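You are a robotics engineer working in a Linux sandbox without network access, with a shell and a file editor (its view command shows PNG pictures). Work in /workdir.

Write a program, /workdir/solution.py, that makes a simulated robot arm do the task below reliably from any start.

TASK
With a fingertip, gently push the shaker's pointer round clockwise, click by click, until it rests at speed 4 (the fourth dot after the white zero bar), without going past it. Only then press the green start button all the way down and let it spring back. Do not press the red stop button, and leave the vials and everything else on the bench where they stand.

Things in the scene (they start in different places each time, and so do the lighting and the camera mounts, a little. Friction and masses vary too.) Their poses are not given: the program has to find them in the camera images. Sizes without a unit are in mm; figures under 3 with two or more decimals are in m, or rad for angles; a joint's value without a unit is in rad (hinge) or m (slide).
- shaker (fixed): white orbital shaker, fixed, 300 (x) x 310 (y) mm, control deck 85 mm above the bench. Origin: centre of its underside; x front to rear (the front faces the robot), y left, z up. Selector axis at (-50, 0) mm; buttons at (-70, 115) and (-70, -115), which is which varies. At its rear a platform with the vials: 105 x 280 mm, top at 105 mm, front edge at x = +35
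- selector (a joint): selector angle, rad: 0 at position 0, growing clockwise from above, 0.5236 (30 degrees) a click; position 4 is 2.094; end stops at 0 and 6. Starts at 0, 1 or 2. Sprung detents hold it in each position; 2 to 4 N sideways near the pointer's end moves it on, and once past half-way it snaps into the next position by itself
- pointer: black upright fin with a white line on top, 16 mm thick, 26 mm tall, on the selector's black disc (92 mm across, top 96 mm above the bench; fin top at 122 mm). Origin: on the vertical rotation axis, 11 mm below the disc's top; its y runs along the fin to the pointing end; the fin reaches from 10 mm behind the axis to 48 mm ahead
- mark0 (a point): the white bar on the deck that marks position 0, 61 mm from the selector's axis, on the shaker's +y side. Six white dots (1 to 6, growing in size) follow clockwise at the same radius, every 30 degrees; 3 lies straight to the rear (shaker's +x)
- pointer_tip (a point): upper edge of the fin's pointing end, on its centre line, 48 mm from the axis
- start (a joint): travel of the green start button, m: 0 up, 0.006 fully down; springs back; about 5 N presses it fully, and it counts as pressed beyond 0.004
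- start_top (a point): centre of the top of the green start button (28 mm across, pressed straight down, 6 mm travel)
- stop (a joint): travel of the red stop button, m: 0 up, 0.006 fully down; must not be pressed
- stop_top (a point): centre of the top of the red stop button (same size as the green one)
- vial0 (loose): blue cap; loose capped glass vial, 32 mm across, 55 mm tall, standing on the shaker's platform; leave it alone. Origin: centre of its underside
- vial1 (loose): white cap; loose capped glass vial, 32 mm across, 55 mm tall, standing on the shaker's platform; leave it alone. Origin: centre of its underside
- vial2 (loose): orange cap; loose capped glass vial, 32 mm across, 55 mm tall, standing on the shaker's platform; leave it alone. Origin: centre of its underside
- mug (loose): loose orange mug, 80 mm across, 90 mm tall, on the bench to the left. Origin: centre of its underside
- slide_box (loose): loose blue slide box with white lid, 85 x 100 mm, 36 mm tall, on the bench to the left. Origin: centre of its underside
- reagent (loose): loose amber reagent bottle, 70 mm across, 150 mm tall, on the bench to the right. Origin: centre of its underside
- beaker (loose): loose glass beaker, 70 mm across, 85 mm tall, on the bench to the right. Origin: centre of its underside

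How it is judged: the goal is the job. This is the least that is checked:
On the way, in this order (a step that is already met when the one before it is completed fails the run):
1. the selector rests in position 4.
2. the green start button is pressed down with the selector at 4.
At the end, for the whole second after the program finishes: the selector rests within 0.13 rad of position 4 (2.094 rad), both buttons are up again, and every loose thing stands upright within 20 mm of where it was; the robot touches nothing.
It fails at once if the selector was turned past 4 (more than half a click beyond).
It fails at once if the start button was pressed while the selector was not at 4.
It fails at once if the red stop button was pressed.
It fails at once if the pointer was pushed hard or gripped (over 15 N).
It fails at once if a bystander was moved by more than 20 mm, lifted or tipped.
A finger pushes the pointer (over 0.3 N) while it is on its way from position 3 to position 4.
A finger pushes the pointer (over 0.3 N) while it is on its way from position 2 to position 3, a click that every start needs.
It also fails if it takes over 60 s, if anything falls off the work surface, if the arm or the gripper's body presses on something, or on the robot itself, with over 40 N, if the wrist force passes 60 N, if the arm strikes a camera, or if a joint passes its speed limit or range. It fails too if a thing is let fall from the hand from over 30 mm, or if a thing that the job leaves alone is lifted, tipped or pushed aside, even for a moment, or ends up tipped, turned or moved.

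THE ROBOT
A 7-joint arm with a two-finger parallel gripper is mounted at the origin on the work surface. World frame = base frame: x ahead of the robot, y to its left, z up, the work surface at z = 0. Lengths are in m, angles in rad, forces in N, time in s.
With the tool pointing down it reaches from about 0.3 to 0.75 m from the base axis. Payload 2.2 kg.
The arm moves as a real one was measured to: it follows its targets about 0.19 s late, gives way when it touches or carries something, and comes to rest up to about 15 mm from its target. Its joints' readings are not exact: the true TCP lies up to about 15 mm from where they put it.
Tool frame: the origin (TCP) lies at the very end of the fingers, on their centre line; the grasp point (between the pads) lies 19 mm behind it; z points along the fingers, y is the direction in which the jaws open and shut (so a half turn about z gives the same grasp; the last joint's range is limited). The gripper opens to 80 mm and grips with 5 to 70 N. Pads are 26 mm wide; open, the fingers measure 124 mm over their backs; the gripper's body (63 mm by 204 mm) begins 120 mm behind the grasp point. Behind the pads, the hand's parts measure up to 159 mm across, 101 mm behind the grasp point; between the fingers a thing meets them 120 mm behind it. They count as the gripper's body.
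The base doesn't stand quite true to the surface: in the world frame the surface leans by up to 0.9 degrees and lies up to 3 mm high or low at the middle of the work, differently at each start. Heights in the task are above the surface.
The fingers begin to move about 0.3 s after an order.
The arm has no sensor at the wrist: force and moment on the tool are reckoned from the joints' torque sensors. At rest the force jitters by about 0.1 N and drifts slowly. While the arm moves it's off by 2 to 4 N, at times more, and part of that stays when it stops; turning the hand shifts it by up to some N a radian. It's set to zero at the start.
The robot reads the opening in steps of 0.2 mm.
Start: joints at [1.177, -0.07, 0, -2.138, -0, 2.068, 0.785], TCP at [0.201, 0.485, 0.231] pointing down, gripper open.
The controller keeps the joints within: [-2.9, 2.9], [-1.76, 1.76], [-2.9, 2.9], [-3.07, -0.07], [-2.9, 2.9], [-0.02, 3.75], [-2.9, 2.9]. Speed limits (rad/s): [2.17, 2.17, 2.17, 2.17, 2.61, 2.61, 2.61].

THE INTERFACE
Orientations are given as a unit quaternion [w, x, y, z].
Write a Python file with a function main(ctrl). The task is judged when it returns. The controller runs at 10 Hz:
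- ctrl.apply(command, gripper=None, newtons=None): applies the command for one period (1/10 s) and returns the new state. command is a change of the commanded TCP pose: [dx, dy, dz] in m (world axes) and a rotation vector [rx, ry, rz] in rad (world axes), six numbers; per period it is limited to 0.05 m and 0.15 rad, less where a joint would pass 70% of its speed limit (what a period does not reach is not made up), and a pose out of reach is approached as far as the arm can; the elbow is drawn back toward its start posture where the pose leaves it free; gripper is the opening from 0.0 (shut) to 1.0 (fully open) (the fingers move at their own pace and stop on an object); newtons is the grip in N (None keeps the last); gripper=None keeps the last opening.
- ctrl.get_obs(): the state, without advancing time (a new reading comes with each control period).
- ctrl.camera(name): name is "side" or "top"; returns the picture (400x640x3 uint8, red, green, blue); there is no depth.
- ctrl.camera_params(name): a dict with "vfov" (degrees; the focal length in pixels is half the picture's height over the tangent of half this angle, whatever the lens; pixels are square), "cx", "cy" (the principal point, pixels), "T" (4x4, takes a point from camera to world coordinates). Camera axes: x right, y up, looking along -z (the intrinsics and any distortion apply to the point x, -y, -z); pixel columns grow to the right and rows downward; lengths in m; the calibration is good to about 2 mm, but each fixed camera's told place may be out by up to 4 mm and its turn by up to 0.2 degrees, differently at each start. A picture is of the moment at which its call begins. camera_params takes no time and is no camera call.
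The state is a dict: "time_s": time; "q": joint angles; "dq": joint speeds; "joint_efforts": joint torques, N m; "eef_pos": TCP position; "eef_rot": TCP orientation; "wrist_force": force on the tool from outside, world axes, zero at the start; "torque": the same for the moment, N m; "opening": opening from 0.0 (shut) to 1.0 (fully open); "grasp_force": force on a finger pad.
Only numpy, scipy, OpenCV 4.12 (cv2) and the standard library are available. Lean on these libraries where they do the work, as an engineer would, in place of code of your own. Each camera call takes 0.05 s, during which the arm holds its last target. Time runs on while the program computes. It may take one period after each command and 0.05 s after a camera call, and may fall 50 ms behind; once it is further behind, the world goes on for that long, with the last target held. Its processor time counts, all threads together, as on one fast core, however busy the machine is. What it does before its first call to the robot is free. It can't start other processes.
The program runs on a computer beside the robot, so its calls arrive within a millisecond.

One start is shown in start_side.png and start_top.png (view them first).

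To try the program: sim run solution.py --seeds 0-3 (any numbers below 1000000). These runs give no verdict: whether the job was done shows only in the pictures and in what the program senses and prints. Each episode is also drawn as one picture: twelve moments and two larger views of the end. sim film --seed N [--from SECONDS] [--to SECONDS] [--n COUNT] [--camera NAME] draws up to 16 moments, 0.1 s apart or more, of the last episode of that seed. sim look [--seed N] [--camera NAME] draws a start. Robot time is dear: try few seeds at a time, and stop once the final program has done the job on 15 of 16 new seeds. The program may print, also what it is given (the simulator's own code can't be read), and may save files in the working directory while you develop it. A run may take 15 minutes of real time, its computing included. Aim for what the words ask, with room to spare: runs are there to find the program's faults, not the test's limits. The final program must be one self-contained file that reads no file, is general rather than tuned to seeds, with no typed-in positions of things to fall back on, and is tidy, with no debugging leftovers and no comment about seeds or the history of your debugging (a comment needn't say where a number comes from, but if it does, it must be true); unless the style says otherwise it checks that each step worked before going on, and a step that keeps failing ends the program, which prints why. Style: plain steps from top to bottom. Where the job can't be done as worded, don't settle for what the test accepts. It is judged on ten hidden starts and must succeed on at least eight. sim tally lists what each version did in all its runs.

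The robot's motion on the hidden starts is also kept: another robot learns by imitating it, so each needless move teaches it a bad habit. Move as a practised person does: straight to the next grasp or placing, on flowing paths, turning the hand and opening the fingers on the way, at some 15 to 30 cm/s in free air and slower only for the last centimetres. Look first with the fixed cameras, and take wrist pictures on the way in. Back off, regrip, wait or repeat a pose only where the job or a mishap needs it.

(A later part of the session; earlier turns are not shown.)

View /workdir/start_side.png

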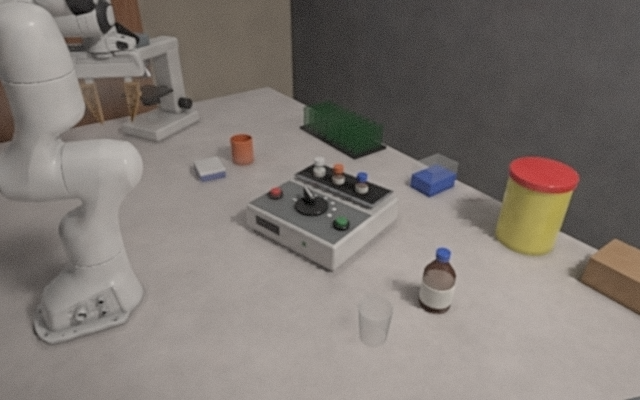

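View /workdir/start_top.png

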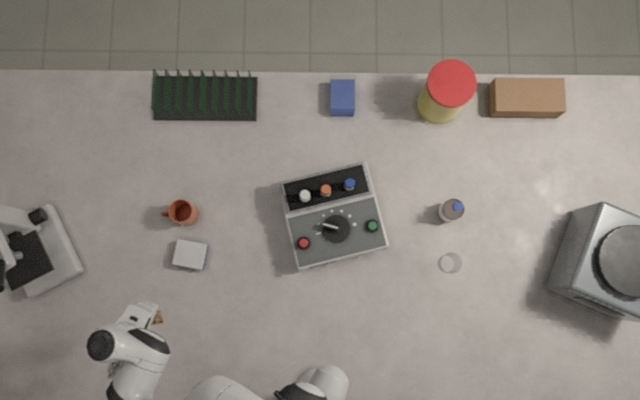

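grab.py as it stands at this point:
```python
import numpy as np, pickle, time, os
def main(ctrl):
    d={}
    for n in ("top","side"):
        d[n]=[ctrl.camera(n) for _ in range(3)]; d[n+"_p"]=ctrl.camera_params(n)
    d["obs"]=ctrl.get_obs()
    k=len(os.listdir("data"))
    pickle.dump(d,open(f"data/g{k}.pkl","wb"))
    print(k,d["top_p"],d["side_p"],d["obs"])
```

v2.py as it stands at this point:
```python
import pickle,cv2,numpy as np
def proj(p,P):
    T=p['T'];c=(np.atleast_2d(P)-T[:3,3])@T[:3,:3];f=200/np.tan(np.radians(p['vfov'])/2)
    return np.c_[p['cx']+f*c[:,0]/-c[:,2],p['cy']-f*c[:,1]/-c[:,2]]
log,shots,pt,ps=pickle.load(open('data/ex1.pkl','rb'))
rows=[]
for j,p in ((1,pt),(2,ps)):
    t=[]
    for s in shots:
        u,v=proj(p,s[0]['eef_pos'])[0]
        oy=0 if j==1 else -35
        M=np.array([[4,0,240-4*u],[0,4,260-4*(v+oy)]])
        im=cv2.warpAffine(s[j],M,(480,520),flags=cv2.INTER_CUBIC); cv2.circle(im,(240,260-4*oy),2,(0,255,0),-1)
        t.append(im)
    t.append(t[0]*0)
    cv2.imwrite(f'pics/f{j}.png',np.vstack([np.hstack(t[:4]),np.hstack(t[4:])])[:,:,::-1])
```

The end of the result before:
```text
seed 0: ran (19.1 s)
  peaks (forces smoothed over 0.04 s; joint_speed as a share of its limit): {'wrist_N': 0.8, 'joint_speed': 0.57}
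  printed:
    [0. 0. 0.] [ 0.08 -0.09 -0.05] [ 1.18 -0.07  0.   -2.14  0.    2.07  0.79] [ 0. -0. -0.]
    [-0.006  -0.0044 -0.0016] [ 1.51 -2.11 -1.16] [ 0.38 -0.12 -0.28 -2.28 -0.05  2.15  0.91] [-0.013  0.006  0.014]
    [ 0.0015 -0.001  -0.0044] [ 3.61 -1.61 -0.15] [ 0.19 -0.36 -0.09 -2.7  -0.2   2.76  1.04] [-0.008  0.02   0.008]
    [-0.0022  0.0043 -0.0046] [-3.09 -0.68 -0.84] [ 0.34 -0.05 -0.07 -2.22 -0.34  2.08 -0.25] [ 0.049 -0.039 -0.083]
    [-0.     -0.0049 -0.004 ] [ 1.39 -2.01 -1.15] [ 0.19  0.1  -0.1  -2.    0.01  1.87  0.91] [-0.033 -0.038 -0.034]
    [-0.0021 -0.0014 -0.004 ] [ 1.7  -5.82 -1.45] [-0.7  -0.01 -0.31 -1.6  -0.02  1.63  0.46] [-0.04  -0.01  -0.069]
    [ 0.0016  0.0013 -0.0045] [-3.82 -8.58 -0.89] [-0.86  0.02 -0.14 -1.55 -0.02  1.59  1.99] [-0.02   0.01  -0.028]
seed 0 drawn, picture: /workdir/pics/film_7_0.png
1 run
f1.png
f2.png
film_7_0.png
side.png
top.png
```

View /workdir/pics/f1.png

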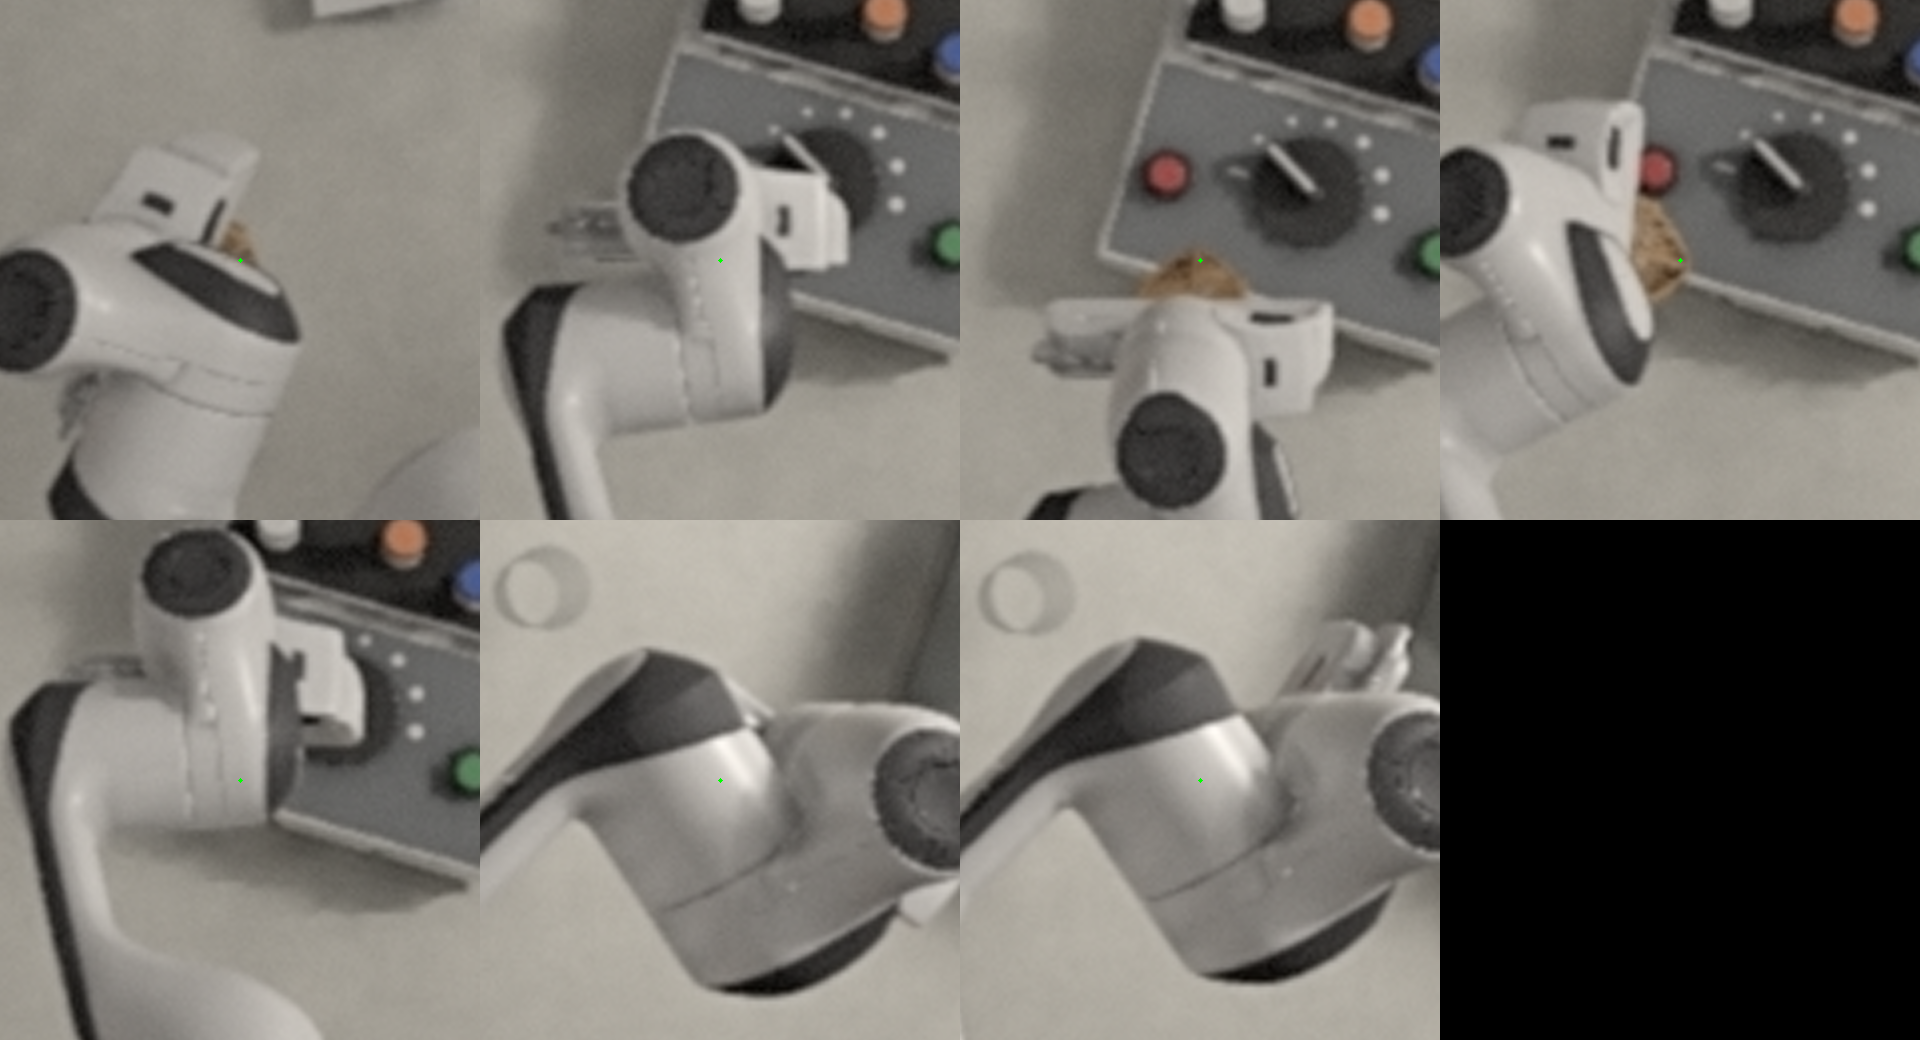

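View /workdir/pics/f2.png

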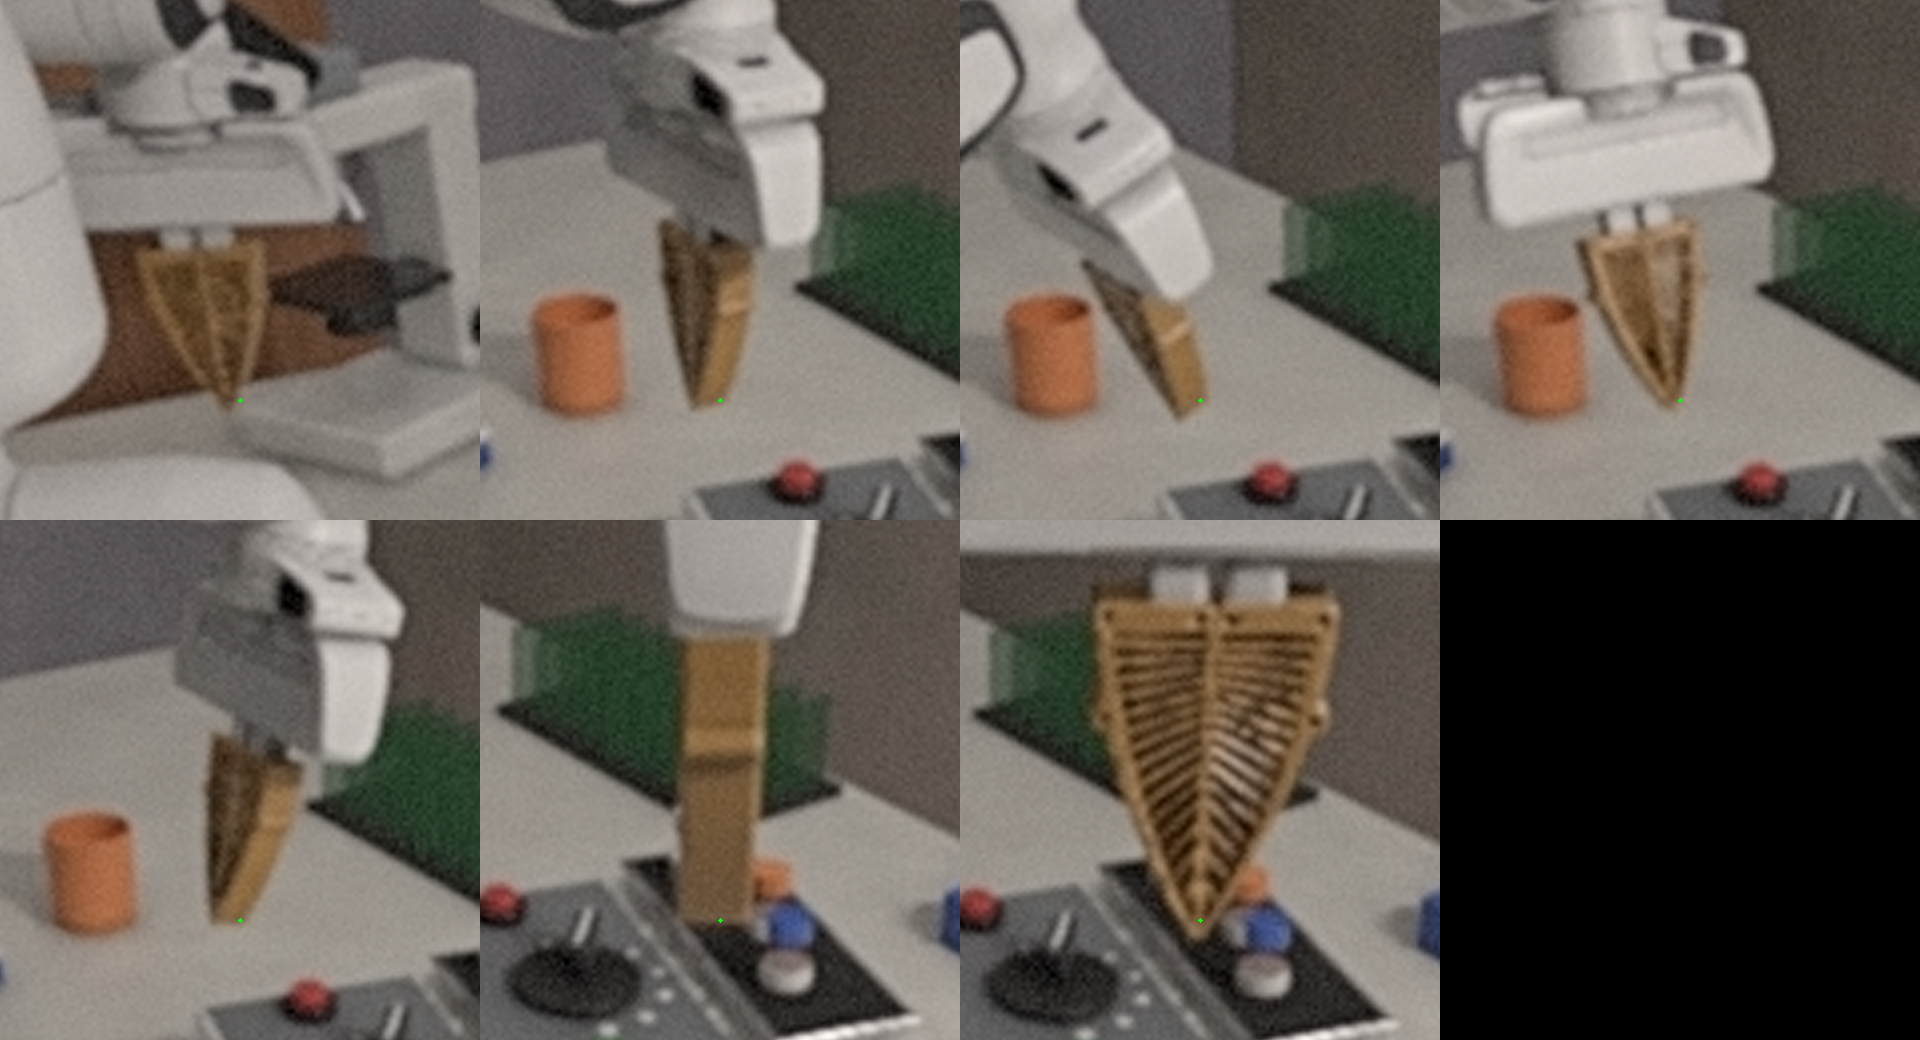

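```bash
cd /workdir; cat > v3.py <<'E'
import pickle,cv2,numpy as np
from scipy.spatial.transform import Rotation as R
from v2 import proj,log,shots,pt,ps
np.set_printoptions(precision=1,suppress=True,linewidth=200)
for i in range(12,80):
    o=log[i][2]
    print(i,round(o['time_s'],2),log[i][0]*1e3,(o['eef_pos']-log[i-2][0])*1e3,(R.from_quat(o['eef_rot'],scalar_first=True)*R.from_quat(log[i-2][1]).inv()).as_rotvec(degrees=True),o['wrist_force'],o['opening'])
print([round(l[2]['opening'],2) for l in log[:14]])
# rectify the face-on close-up onto the finger's near face
t=[]
for k,ax in ((6,0),(5,1)):
    o,_,im=shots[k]; Rm=R.from_quat(o['eef_rot'],scalar_first=True).as_matrix()
    s=np.sign((ps['T'][:3,3]-o['eef_pos'])@Rm[:,ax])
    a,h=np.meshgrid(np.arange(-60,60,1/6),np.arange(140,-20,-1/6))
    P=o['eef_pos']+1e-3*((s*13 if ax==0 else 0)*Rm[:,ax]+a.reshape(-1,1)*Rm[:,1-ax]-h.reshape(-1,1)*Rm[:,2])
    uv=proj(ps,P).reshape(*a.shape,2).astype(np.float32)
    w=cv2.remap(im,uv[...,0],uv[...,1],cv2.INTER_CUBIC)
    if ax==0:
        c=w[...,0].astype(float)-w[...,2]
    w[::60,::3]=255; w[::3,::60]=255; t.append(w)
cv2.imwrite('pics/a.png',np.hstack(t)[:,:,::-1])
E
python3 v3.py
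```

View /workdir/pics/a.png

```text
12 1.3 [201.4 484.8 230.6] [ 0. -0. -0.] [-0. -0. -0.] [ 0.1 -0.1  0. ] 0.006111801242236025
13 1.5 [202.8 482.7 230.4] [ 0.  0. -0.] [ 0. -0.  0.] [ 0.  -0.1 -0. ] 0.006111801242236025
14 1.6 [206.8 476.9 230. ] [ 0.2 -0.1 -0. ] [-0.  0. -0.] [-0.2  0.4 -0. ] 0.006111801242236025
15 1.7 [213.3 467.5 229.3] [ 0.6  0.5 -0.6] [-0.1  0.   0. ] [-1.2  1.   0.1] 0.006111801242236025
16 1.8 [221.9 454.9 228.5] [ 1.3  1.9 -2.2] [-0.3  0.2  0.2] [-0.7  1.6 -0.8] 0.006111801242236025
17 1.9 [232.5 439.6 227.4] [ 2.7  2.8 -4. ] [-0.6  0.4  0.3] [-0.5  1.8 -1.2] 0.006111801242236025
18 2.0 [244.8 421.7 226.1] [ 4.2  3.  -4.9] [-0.8  0.6  0.3] [-0.7  3.  -2.1] 0.006111801242236025
19 2.1 [258.5 401.6 224.7] [ 5.2  2.6 -4.8] [-1.   0.9  0.2] [-1.8  2.1 -2.2] 0.006111801242236025
20 2.2 [273.6 379.7 223.2] [ 5.9  2.2 -4.1] [-1.   1.1  0.1] [-1.3  2.8 -1.2] 0.006111801242236025
21 2.3 [289.6 356.3 221.5] [ 6.9  1.4 -3.4] [-1.   1.2  0.1] [-2.   3.  -0.7] 0.006111801242236025
22 2.4 [306.5 331.7 219.8] [ 7.7  0.5 -2.9] [-1.   1.3  0. ] [-0.9  1.7 -2.3] 0.006111801242236025
23 2.5 [324.  306.3 218. ] [ 8.3 -0.7 -2.6] [-0.9  1.3  0. ] [ 0.3  0.6 -2.5] 0.006111801242236025
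24 2.6 [341.8 280.4 216.2] [ 8.5 -1.8 -2.4] [-0.8  1.3 -0. ] [ 0.8  0.9 -1.4] 0.006111801242236025
25 2.7 [359.7 254.4 214.4] [ 8.4 -2.9 -2.2] [-0.7  1.3  0. ] [-0.   0.3 -1.9] 0.006111801242236025
26 2.8 [377.5 228.4 212.5] [ 7.9 -3.8 -2.1] [-0.6  1.3  0. ] [ 0.8 -0.  -1.1] 0.006111801242236025
27 2.9 [394.9 203.  210.8] [ 7.1 -4.5 -1.9] [-0.4  1.3  0. ] [ 1.8  0.1 -0.6] 0.006111801242236025
28 3.0 [411.8 178.5 209. ] [ 6.  -4.9 -1.7] [-0.2  1.2  0.1] [ 1.9  0.3 -1.6] 0.006111801242236025
29 3.1 [427.8 155.1 207.4] [ 3.9 -5.2 -0.6] [0.  1.1 0.1] [ 2.7  0.  -1.1] 0.006111801242236025
30 3.2 [442.9 133.2 205.8] [ 0.8 -5.4  0.2] [0.4 0.9 0.2] [ 1.5 -1.1 -0.6] 0.006111801242236025
31 3.3 [456.7 113.1 204.4] [-3.  -5.4 -0.2] [0.7 0.8 0.3] [ 0.9 -0.7 -1. ] 0.006111801242236025
32 3.4 [468.9  95.2 203.2] [-5.7 -5.5 -0.4] [0.8 0.6 0.4] [ 0.3 -1.2 -0.3] 0.006111801242236025
33 3.5 [479.5  79.8 202.1] [-7.2 -5.6 -0.3] [0.6 0.4 0.6] [ 0.4 -0.  -0.1] 0.006111801242236025
34 3.6 [488.1  67.3 201.2] [-7.9 -5.9 -0.1] [0.3 0.3 0.8] [ 1.2 -1.7 -1.7] 0.006111801242236025
35 3.7 [494.6  57.9 200.6] [-8.2 -6.3 -0.2] [-0.1  0.2  1. ] [ 1.8 -1.6 -1.4] 0.006111801242236025
36 3.8 [498.6  52.  200.1] [-8.4 -6.3 -0.4] [-0.4  0.2  1.1] [ 1.8 -2.6 -0.8] 0.006111801242236025
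37 3.9 [500.  50. 200.] [-8.5 -5.9 -0.8] [-0.5  0.3  1.2] [ 2.  -2.6 -0.7] 0.006111801242236025
38 4.0 [500.  50. 200.] [-8.1 -5.8 -1.4] [-0.6  0.3  1.2] [ 0.9 -1.6 -0.2] 0.006111801242236025
39 4.1 [500.  50. 200.] [-7.2 -6.  -1.9] [-0.6  0.4  1.1] [ 1.1 -1.2 -0.4] 0.006111801242236025
40 4.2 [500.  50. 200.] [-6.3 -5.8 -2.1] [-0.7  0.4  1. ] [ 1.2 -1.1 -0.2] 0.006111801242236025
41 4.3 [500.  50. 200.] [-6.1 -4.8 -2.1] [-0.7  0.4  1. ] [ 1.9 -1.7 -0.7] 0.006111801242236025
42 4.4 [500.  50. 200.] [-6.1 -4.2 -1.9] [-0.7  0.4  1. ] [ 1.5 -2.1 -1.2] 0.006111801242236025
43 4.5 [500.  50. 200.] [-6.  -4.1 -1.8] [-0.7  0.3  1. ] [ 1.7 -2.2 -1.1] 0.006111801242236025
44 4.6 [500.  50. 200.] [-6.  -4.3 -1.6] [-0.7  0.3  0.9] [ 1.7 -2.2 -1.1] 0.006111801242236025
45 4.7 [500.  50. 200.] [-6.  -4.4 -1.6] [-0.7  0.3  0.9] [ 1.5 -2.1 -1. ] 0.006111801242236025
46 4.9 [500.  50. 200.] [-6.  -4.5 -1.6] [-0.8  0.3  0.8] [ 1.5 -2.1 -1.2] 0.006111801242236025
47 5.0 [500.  50. 200.] [-5.  -4.4 -1.2] [-0.8  0.1  0.8] [ 0.6 -2.4 -1.8] 0.006111801242236025
48 5.1 [500.  50. 200.] [-0.5 -3.6 -0.8] [-0.7 -0.1  0.8] [ 0.8 -2.8 -0.4] 0.006111801242236025
49 5.2 [500.  50. 200.] [ 5.  -1.8 -2.3] [-0.5  0.1  0.7] [ 0.7 -3.9  0.6] 0.006111801242236025
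50 5.3 [500.  50. 200.] [ 9.1 -0.  -4.6] [-0.2  0.4  0.5] [ 2.1 -3.1  0.2] 0.006111801242236025
51 5.4 [500.  50. 200.] [11.6  0.2 -6. ] [-0.2  0.7  0.4] [ 1.9 -2.6  0.5] 0.006111801242236025
52 5.5 [500.  50. 200.] [12.4 -0.  -6.3] [-0.2  1.   0.4] [ 2.2 -3.   0.6] 0.006111801242236025
53 5.6 [500.  50. 200.] [11.9 -0.2 -5.9] [-0.2  1.2  0.3] [ 2.2 -2.4  1. ] 0.006111801242236025
54 5.7 [500.  50. 200.] [10.2 -0.2 -5.6] [-0.2  1.4  0.4] [ 3.1 -3.5  0.1] 0.006111801242236025
55 5.8 [500.  50. 200.] [ 7.6 -0.  -5.7] [-0.2  1.6  0.4] [ 3.1 -2.5  0.5] 0.006111801242236025
56 5.9 [500.  50. 200.] [ 4.5  0.2 -6.1] [-0.1  1.9  0.4] [ 3.5 -2.9  0.7] 0.006111801242236025
57 6.0 [500.  50. 200.] [ 2.   0.3 -6.2] [-0.   1.8  0.4] [ 3.9 -2.7  0.5] 0.006111801242236025
58 6.1 [500.  50. 200.] [ 1.   0.2 -5.6] [-0.   1.5  0.5] [ 3.8 -2.  -0.1] 0.006111801242236025
59 6.2 [500.  50. 200.] [ 1.  0. -5.] [-0.1  1.4  0.5] [ 4.  -2.3 -0.1] 0.006111801242236025
60 6.3 [500.  50. 200.] [ 1.3 -0.1 -4.6] [-0.2  1.3  0.5] [ 3.8 -2.2 -0.5] 0.006111801242236025
61 6.4 [500.  50. 200.] [ 1.4 -0.3 -4.5] [-0.2  1.2  0.5] [ 3.9 -2.2 -0.3] 0.006111801242236025
62 6.5 [500.  50. 200.] [ 1.4 -0.6 -4.4] [-0.3  1.2  0.5] [ 3.7 -2.  -0.1] 0.006111801242236025
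63 6.6 [500.  50. 200.] [ 1.5 -0.8 -4.4] [-0.4  1.2  0.5] [ 3.6 -2.  -0.1] 0.006111801242236025
64 6.8 [500.  50. 200.] [ 1.5 -1.1 -4.4] [-0.5  1.2  0.4] [ 3.3 -1.6 -0.2] 0.006111801242236025
65 6.9 [500.  50. 200.] [ 1.5 -1.  -4.3] [-0.5  1.1  0.5] [ 3.2 -1.5  0.2] 0.006111801242236025
66 7.0 [500.  50. 200.] [ 1.3 -1.1 -4.5] [-0.7  0.8  0.7] [ 2.7 -1.6 -0.2] 0.006111801242236025
67 7.1 [500.  50. 200.] [-1.2 -2.4 -5.5] [-1.   0.4  0.7] [ 2.3 -1.   0.3] 0.006111801242236025
68 7.2 [500.  50. 200.] [-4.2 -4.  -4.9] [-1.2  0.1  0.5] [ 3.3 -0.1 -0. ] 0.006111801242236025
69 7.3 [500.  50. 200.] [-6.2 -4.9 -2.9] [-1.2 -0.2  0.3] [ 3.4 -2.5 -1.2] 0.006111801242236025
70 7.4 [500.  50. 200.] [-7.2 -5.2 -0.8] [-1.  -0.6 -0.1] [ 2.7 -2.2 -0.9] 0.006111801242236025
71 7.5 [500.  50. 200.] [-7.7 -4.4  0.5] [-0.5 -1.  -0.8] [ 3.1 -1.4 -0.8] 0.006111801242236025
72 7.6 [500.  50. 200.] [-8.  -2.3  0.8] [ 0.4 -1.5 -1.9] [ 2.9 -0.8 -1.4] 0.006111801242236025
73 7.7 [500.  50. 200.] [-8.2 -0.3  0.2] [ 1.5 -1.8 -3. ] [ 1.7 -0.2 -1.4] 0.006111801242236025
74 7.8 [500.  50. 200.] [-7.9  0.2 -0.5] [ 2.2 -2.2 -4. ] [ 0.9 -0.  -1.2] 0.006111801242236025
75 7.9 [500.  50. 200.] [-7.3  0.5 -1.3] [ 2.5 -2.4 -4.6] [ 0.4 -0.2 -0.3] 0.006111801242236025
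76 8.0 [500.  50. 200.] [-6.6  1.2 -2.2] [ 2.7 -2.6 -5. ] [-1.3 -0.7 -0.4] 0.006111801242236025
77 8.1 [500.  50. 200.] [-5.6  2.3 -3.1] [ 2.9 -2.7 -5.3] [-0.6  0.7 -0.8] 0.006111801242236025
78 8.2 [500.  50. 200.] [-4.6  3.1 -4.2] [ 3.  -2.7 -5.6] [-1.8 -0.2 -0.7] 0.006111801242236025
79 8.3 [500.  50. 200.] [-3.6  3.7 -5. ] [ 3.2 -2.8 -5.9] [-3.  -0.4 -0.2] 0.006111801242236025
[1.0, 1.0, 1.0, 0.92, 0.8, 0.68, 0.56, 0.43, 0.31, 0.18, 0.06, 0.01, 0.01, 0.01]
```

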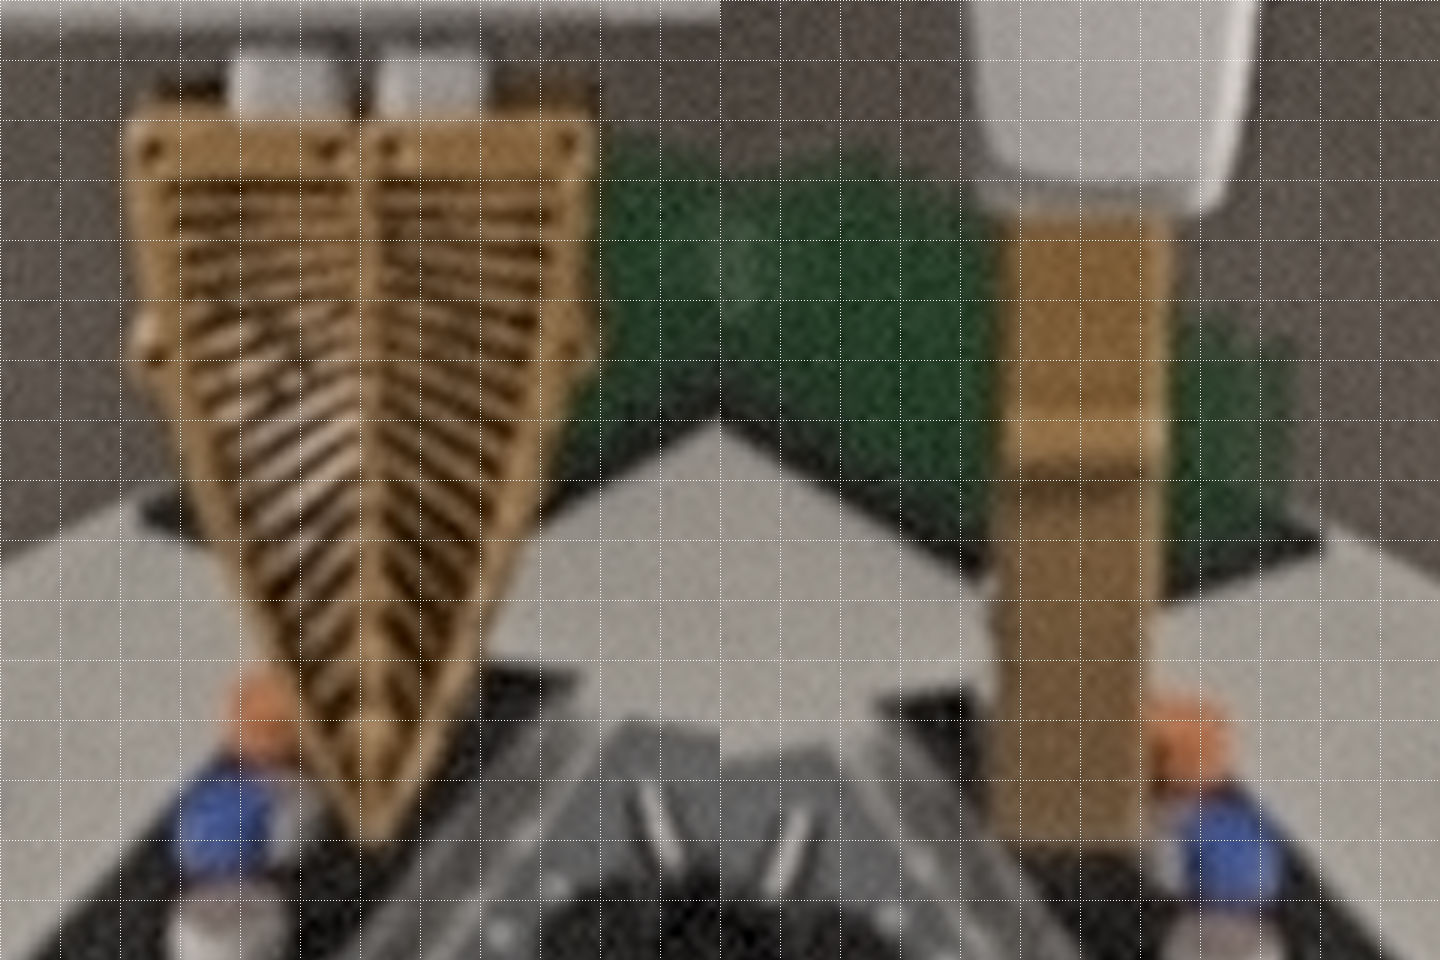

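```bash
cd /workdir; cat > solution.py <<'E'
"""Turn the shaker's selector to speed 4 with a fingertip, then press the green button.

The shut fingers lean to the left, so that both fixed cameras see their tip. The tip and the
dial are measured in the same pictures, which cancels the errors of the cameras' mounts and
of the arm's readings. All positions are in the frame in which the cameras see the shaker.
"""
import itertools

import cv2
import numpy as np
from numpy.lib.stride_tricks import sliding_window_view
from scipy.interpolate import CubicHermiteSpline
from scipy.ndimage import map_coordinates
from scipy.optimize import minimize
from scipy.spatial.transform import Rotation, Slerp

UP = np.array([0.0, 0.0, 1.0])

# The shaker. Dial angles run clockwise from the zero bar; heights are above the bench.
CLICK = np.radians(30)
GOAL = 4 * CLICK
DECK_Z, FIN_Z, BUTTON_Z = 0.085, 0.122, 0.103
DOT_RADIUS = 0.061
BUTTON_SPACING, BUTTONS_TO_AXIS = 0.230, 0.020
BUTTON_RADIUS, BUTTON_TRAVEL = 0.014, 0.006

# The shut fingers: a wedge, given as (distance behind the TCP, half thickness).
WEDGE = [(0.0, 0.0025), (0.020, 0.0123), (0.040, 0.0213), (0.060, 0.0295), (0.072, 0.0335)]
WEDGE_HALF_WIDTH = 0.013
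LEAN = np.radians(19)
HAND = Rotation.from_euler("xzx", [np.pi, np.pi / 2, -LEAN])

# The push.
PUSH_Z = 0.109         # height of the TCP, between the disc and the fin's top
PUSH_RADIUS = 0.036    # where along the fin the finger bears
TOUCH_GAP = 0.020      # from the fin's centre line to the TCP, when they touch
ENTRY_GAP = np.radians(20)
HOVER_Z = 0.155

PERIOD, LAG = 0.1, 0.19


class Failure(Exception):
    """A step did not work."""


# ---------------------------------------------------------------- seeing

class Camera:
    """A fixed camera, with a picture of the scene from before the hand came in."""

    def __init__(self, ctrl, name, tip_window):
        params = ctrl.camera_params(name)
        self.ctrl, self.name, self.tip_window = ctrl, name, tip_window
        self.turn, self.place = params["T"][:3, :3], params["T"][:3, 3]
        self.centre = np.array([params["cx"], params["cy"]])
        raw = ctrl.camera(name)
        self.focal = raw.shape[0] / 2 / np.tan(np.radians(params["vfov"]) / 2)
        # The grey bench fills most of the picture and serves as the white balance.
        self.gain = (128 / np.median(raw[::8, ::8][20:, 20:60], axis=(0, 1))).astype(np.float32)
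        self.scene = raw * self.gain

    def picture(self):
        return self.ctrl.camera(self.name) * self.gain

    def project(self, points):
        local = (points - self.place) @ self.turn
        return self.centre + self.focal * local[..., :2] * [-1, 1] / local[..., 2:]

    def point_at_height(self, pixel, z):
        ray = self.turn @ np.r_[(pixel - self.centre) * [1, -1] / self.focal, -1]
        return self.place + ray * (z - self.place[2]) / ray[2]

    def jacobian(self, point):
        """Pixels per metre of movement of the point."""
        return (self.project(point + 1e-3 * np.eye(3)) - self.project(point)).T / 1e-3


class Shaker:
    """The shaker's pose, from the places of its two buttons."""

    def __init__(self, green, red):
        left = (green - red) / np.linalg.norm(green - red)
        self.left = left * np.sign(left[1])
        self.rear = np.cross(self.left, UP)
        self.axis = ((green + red) / 2 + BUTTONS_TO_AXIS * self.rear) * [1, 1, 0]
        self.green, self.red = green, red

    def along(self, angle):
        return np.multiply.outer(np.cos(angle), self.left) + np.multiply.outer(np.sin(angle), self.rear)

    def clockwise(self, angle):
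        return self.along(angle + np.pi / 2)

    def dots(self):
        return self.axis + DOT_RADIUS * self.along(CLICK * np.arange(3, 7)) + DECK_Z * UP

    def push_point(self, angle):
        """Where the TCP is when the finger touches the pointer standing at this angle."""
        return self.axis + PUSH_RADIUS * self.along(angle) - TOUCH_GAP * self.clockwise(angle) + PUSH_Z * UP

    def pushed_angle(self, tip):
        """The inverse of push_point."""
        arm = tip - self.axis
        return np.arctan2(arm @ self.rear, arm @ self.left) + np.arctan2(TOUCH_GAP, PUSH_RADIUS)


def sample(image, pixels, order=1):
    return map_coordinates(image, [pixels[..., 1], pixels[..., 0]], order=order, mode="nearest")


def button_blobs(picture, colour):
    """Centres of the button-sized green or red patches."""
    r, g, b = cv2.split(cv2.GaussianBlur(picture, (0, 0), 0.8))
    excess = g - np.maximum(r, b) if colour == "green" else r - g - 1.5 * np.abs(g - b)
    mask = (excess > 16).astype(np.uint8)
    _, _, stats, centres = cv2.connectedComponentsWithStats(mask)
    area = stats[:, cv2.CC_STAT_AREA]
    return centres[(area > 15) & (area < 220)]


def fit_dots(camera, shaker):
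    """The pixel shift that lays the dial's model on its white dots, and their contrast."""
    pixels = camera.project(shaker.dots())
    corner = np.floor(pixels.min(axis=0)).astype(int) - 12
    size = np.ceil(np.ptp(pixels, axis=0)).astype(int) + 25
    patch = cv2.getRectSubPix(camera.scene.min(axis=2), size, corner + (size - 1) / 2)
    spots = cv2.GaussianBlur(patch, (0, 0), 0.8) - cv2.GaussianBlur(patch, (0, 0), 2.0)

    def cost(shift):
        return -sample(spots, pixels - corner + shift, order=3).mean()

    grid = np.array(list(itertools.product(np.arange(-3, 3.1, 0.5), repeat=2)))
    start = grid[sample(spots, pixels - corner + grid[:, None]).mean(axis=1).argmax()]
    fit = minimize(cost, start, method="L-BFGS-B", bounds=[(s - 1, s + 1) for s in start])
    return fit.x, -fit.fun


def find_shaker(top, side):
    """Locate the shaker from above, and shift the side camera's model to agree."""
    greens, reds = ([top.point_at_height(p, BUTTON_Z) for p in button_blobs(top.scene, colour)]
                    for colour in ("green", "red"))
    candidates = [Shaker(g, r) for g, r in itertools.product(greens, reds)
                  if abs(np.linalg.norm(g - r) - BUTTON_SPACING) < 0.012]
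    if not candidates:
        raise Failure("the top camera shows no pair of green and red buttons")
    shaker, shift, contrast = max(((s, *fit_dots(top, s)) for s in candidates), key=lambda c: c[2])
    deck = shaker.axis + DECK_Z * UP
    shaker.axis = top.point_at_height(top.project(deck) + shift, DECK_Z) * [1, 1, 0]

    misses = []
    for colour, button in (("green", shaker.green), ("red", shaker.red)):
        found = button_blobs(side.scene, colour) - side.project(button)
        misses += [m for m in found if np.linalg.norm(m) < 12]
    if not misses:
        raise Failure("the side camera does not show the buttons")
    side.centre += np.mean(misses, axis=0)
    shift, side_contrast = fit_dots(side, shaker)
    side.centre += shift
    if min(contrast, side_contrast) < 3:
        raise Failure("the dial's dots are not where the buttons put them")
    return shaker


def read_pointer(shaker, views):
    """The pointer's angle, from the white line on its fin; None if no line shows."""
    angles = np.radians(np.arange(-15, 196))
    line = (shaker.axis + FIN_Z * UP
            + np.linspace(0.012, 0.040, 10)[:, None, None] * shaker.along(angles))
    flank = 0.0065 * shaker.clockwise(angles)
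    ridge = 0
    for camera, picture in views:
        white = picture[..., 2]
        middle, before, after = (sample(white, camera.project(line + k * flank)) for k in (0, -1, 1))
        ridge = ridge + (middle - (before + after) / 2).mean(axis=0) / len(views)
    return angles[ridge.argmax()] if ridge.max() > 20 else None


def chroma(picture):
    """Two colour channels that are zero for every grey, in light or in shadow."""
    return picture @ np.float32([[0.71, 0.41], [0.0, -0.82], [-0.71, 0.41]])


def find_fingertip(camera, picture, tcp, hand):
    """By how many pixels the orange wedge is seen off the given pose; None if it is not seen."""
    half, search, fine = camera.tip_window, 9, 8
    corners = np.array([(x, side * thickness, -back) for back, thickness in WEDGE
                        for x in (-WEDGE_HALF_WIDTH, WEDGE_HALF_WIDTH) for side in (-1, 1)])
    outline = camera.project(tcp + hand.apply(corners))
    middle = np.round(outline[:4].mean(axis=0))

    # Draw the share of each pixel that the wedge covers, in a round window about its tip.
    size = 2 * half + 1
    canvas = np.zeros((size * fine, size * fine), np.float32)
    hull = cv2.convexHull(np.round((outline - middle + half + 0.5) * fine - 0.5).astype(np.int32))
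    cv2.fillConvexPoly(canvas, hull, 1.0)
    cover = cv2.resize(cv2.GaussianBlur(canvas, (0, 0), 0.8 * fine, borderType=cv2.BORDER_REPLICATE),
                       (size, size), interpolation=cv2.INTER_AREA)
    window = cv2.getStructuringElement(cv2.MORPH_ELLIPSE, (size, size)).astype(bool)
    cover = cover[window]

    # At each shift, take away the scene that shows beside the wedge and fit one colour to the rest.
    def patches(image):
        crop = chroma(cv2.getRectSubPix(image, (size + 2 * search,) * 2, middle))
        return sliding_window_view(crop, (size, size), axis=(0, 1))[..., window]

    rest = patches(picture) - (1 - cover) * patches(camera.scene)
    colour = rest @ cover / (cover @ cover)
    misfit = ((rest - colour[..., None] * cover) ** 2).sum(axis=(2, 3))
    signal = np.maximum(colour[..., 0], 0) ** 2 * (cover @ cover)
    quality = signal / (signal + misfit)
    row, col = np.unravel_index(quality.argmax(), quality.shape)
    if quality[row, col] < 0.7 or max(abs(row - search), abs(col - search)) == search:
        return None

    # The top of a parabola through the best shift and its neighbours gives the fraction of a pixel.
    dv, du = np.mgrid[-1:2, -1:2].reshape(2, -1)
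    terms = np.c_[du * du / 2, du * dv, dv * dv / 2, du, dv, np.ones(9)]
    uu, uv, vv, u, v, _ = np.linalg.lstsq(terms, quality[row + dv, col + du], rcond=None)[0]
    fraction = np.clip(np.linalg.solve([[uu, uv], [uv, vv]], [-u, -v]), -1, 1)
    return np.array([col, row]) - search + fraction
E
cat > t1.py <<'E'
import pickle,time,numpy as np,cv2,solution as S
from scipy.spatial.transform import Rotation as R
np.set_printoptions(precision=2,suppress=True,linewidth=200)
class C:
    def __init__(s,d): s.d=d
    def camera(s,n): return s.d[n][0]
    def camera_params(s,n): return s.d[n+'_p']
fd=S.fit_dots
def f(c,s):
    r=fd(c,s);print('   ',c.name,r);return r
S.fit_dots=f
for k in range(6):
    c=C(pickle.load(open(f'data/g{k}.pkl','rb')));t=time.time()
    top,side=S.Camera(c,'top',8),S.Camera(c,'side',14);c0=side.centre.copy()
    sh=S.find_shaker(top,side)
    a=[np.degrees(S.read_pointer(sh,[(x,x.scene)])) for x in (top,side)]
    print(k,sh.axis*1e3,np.degrees(np.arctan2(sh.rear[1],sh.rear[0])),np.linalg.norm(sh.green-sh.red),side.centre-c0,a,time.time()-t)
    for n,b in(('green',sh.green),('red',sh.red)):
        m=S.button_blobs(side.scene,n)-side.project(b); m=m[np.linalg.norm(m,axis=1).argmin()]
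        print('      ',n,m,(b-sh.axis)@np.c_[sh.rear,sh.left]*1e3)
    if k==1:
        log,shots,_,_=pickle.load(open('data/ex1.pkl','rb'))
        for o,a,b in shots[:5]:
            r=R.from_quat(o['eef_rot'],scalar_first=True);t=time.time()
            print('tip',S.find_fingertip(top,a*top.gain,o['eef_pos'],r),S.find_fingertip(side,b*side.gain,o['eef_pos'],r),time.time()-t)
print(S.HAND.as_matrix())
E
python3 t1.py
```

```text
    top (array([0.5, 0. ]), np.float32(27.48899))
    side (array([-0.5, -1.5]), np.float32(24.017754))
0 [539.06 -34.45   0.  ] -14.2235546835005 0.229704472593749 [-2.19 -0.88] [np.float64(58.00000000000001), np.float64(62.0)] 0.06290411949157715
       green [0.54 1.72] [ -20.43 -113.25]
       red [0.46 1.28] [-20.43 116.46]
    top (array([0., 0.]), np.float32(29.903076))
    side (array([-0.5, -1. ]), np.float32(25.488178))
1 [567.38 -35.24   0.  ] -16.695813188233398 0.2298342248437024 [-0.92  0.66] [np.float64(31.0), np.float64(32.0)] 0.04754185676574707
       green [0.62 1.29] [ -20.   -114.92]
       red [0.38 0.71] [-20.   114.92]
tip None [-1.58  0.65] 0.015912532806396484
tip None [-0.73  0.03] 0.009537935256958008
tip [-0.67  0.56] [-0.15  0.7 ] 0.009100914001464844
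tip [-1.28  1.15] [-1.45  0.66] 0.009128570556640625
tip None [-1.03 -0.22] 0.008796930313110352
    top (array([0., 0.]), np.float32(26.00925))
    side (array([-0.5, -1.5]), np.float32(23.938631))
2 [516.01 -64.16   0.  ] 2.79954516423076 0.22958112815358797 [-0.77  0.97] [np.float64(61.0), np.float64(63.0)] 0.03935503959655762
       green [0.43 1.55] [ -20.   -114.79]
       red [0.57 1.45] [-20.   114.79]
    top (array([0. , 0.5]), np.float32(29.553219))
    side (array([ 0.5, -1. ]), np.float32(24.060411))
3 [549.12  94.99   0.  ] 15.332477529003281 0.22963055998158569 [3.84 1.39] [np.float64(33.0), np.float64(28.0)] 0.04342818260192871
       green [-0.18  1.45] [ -18.39 -115.28]
       red [-0.82  0.55] [-18.39 114.35]
    top (array([0., 0.]), np.float32(27.474016))
    side (array([-0.5, -1. ]), np.float32(22.069828))
4 [584.41  12.98   0.  ] -14.75895152015411 0.22998609382490115 [-0.32 -1.42] [np.float64(1.0), np.float64(-1.0)] 0.049138545989990234
       green [0.67 0.57] [ -20.   -114.99]
       red [0.33 1.43] [-20.   114.99]
    top (array([0., 0.]), np.float32(27.711517))
    side (array([-0.5, -1.5]), np.float32(20.443737))
5 [574.16  73.04   0.  ] -7.615365765242585 0.2298807011810426 [-0.5  -1.26] [np.float64(29.999999999999996), np.float64(32.0)] 0.05682253837585449
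       green [0.27 0.98] [-20.   114.94]
       red [0.73 2.02] [ -20.   -114.94]
[[ 0.    1.    0.  ]
 [ 0.95 -0.   -0.33]
 [-0.33  0.   -0.95]]
```

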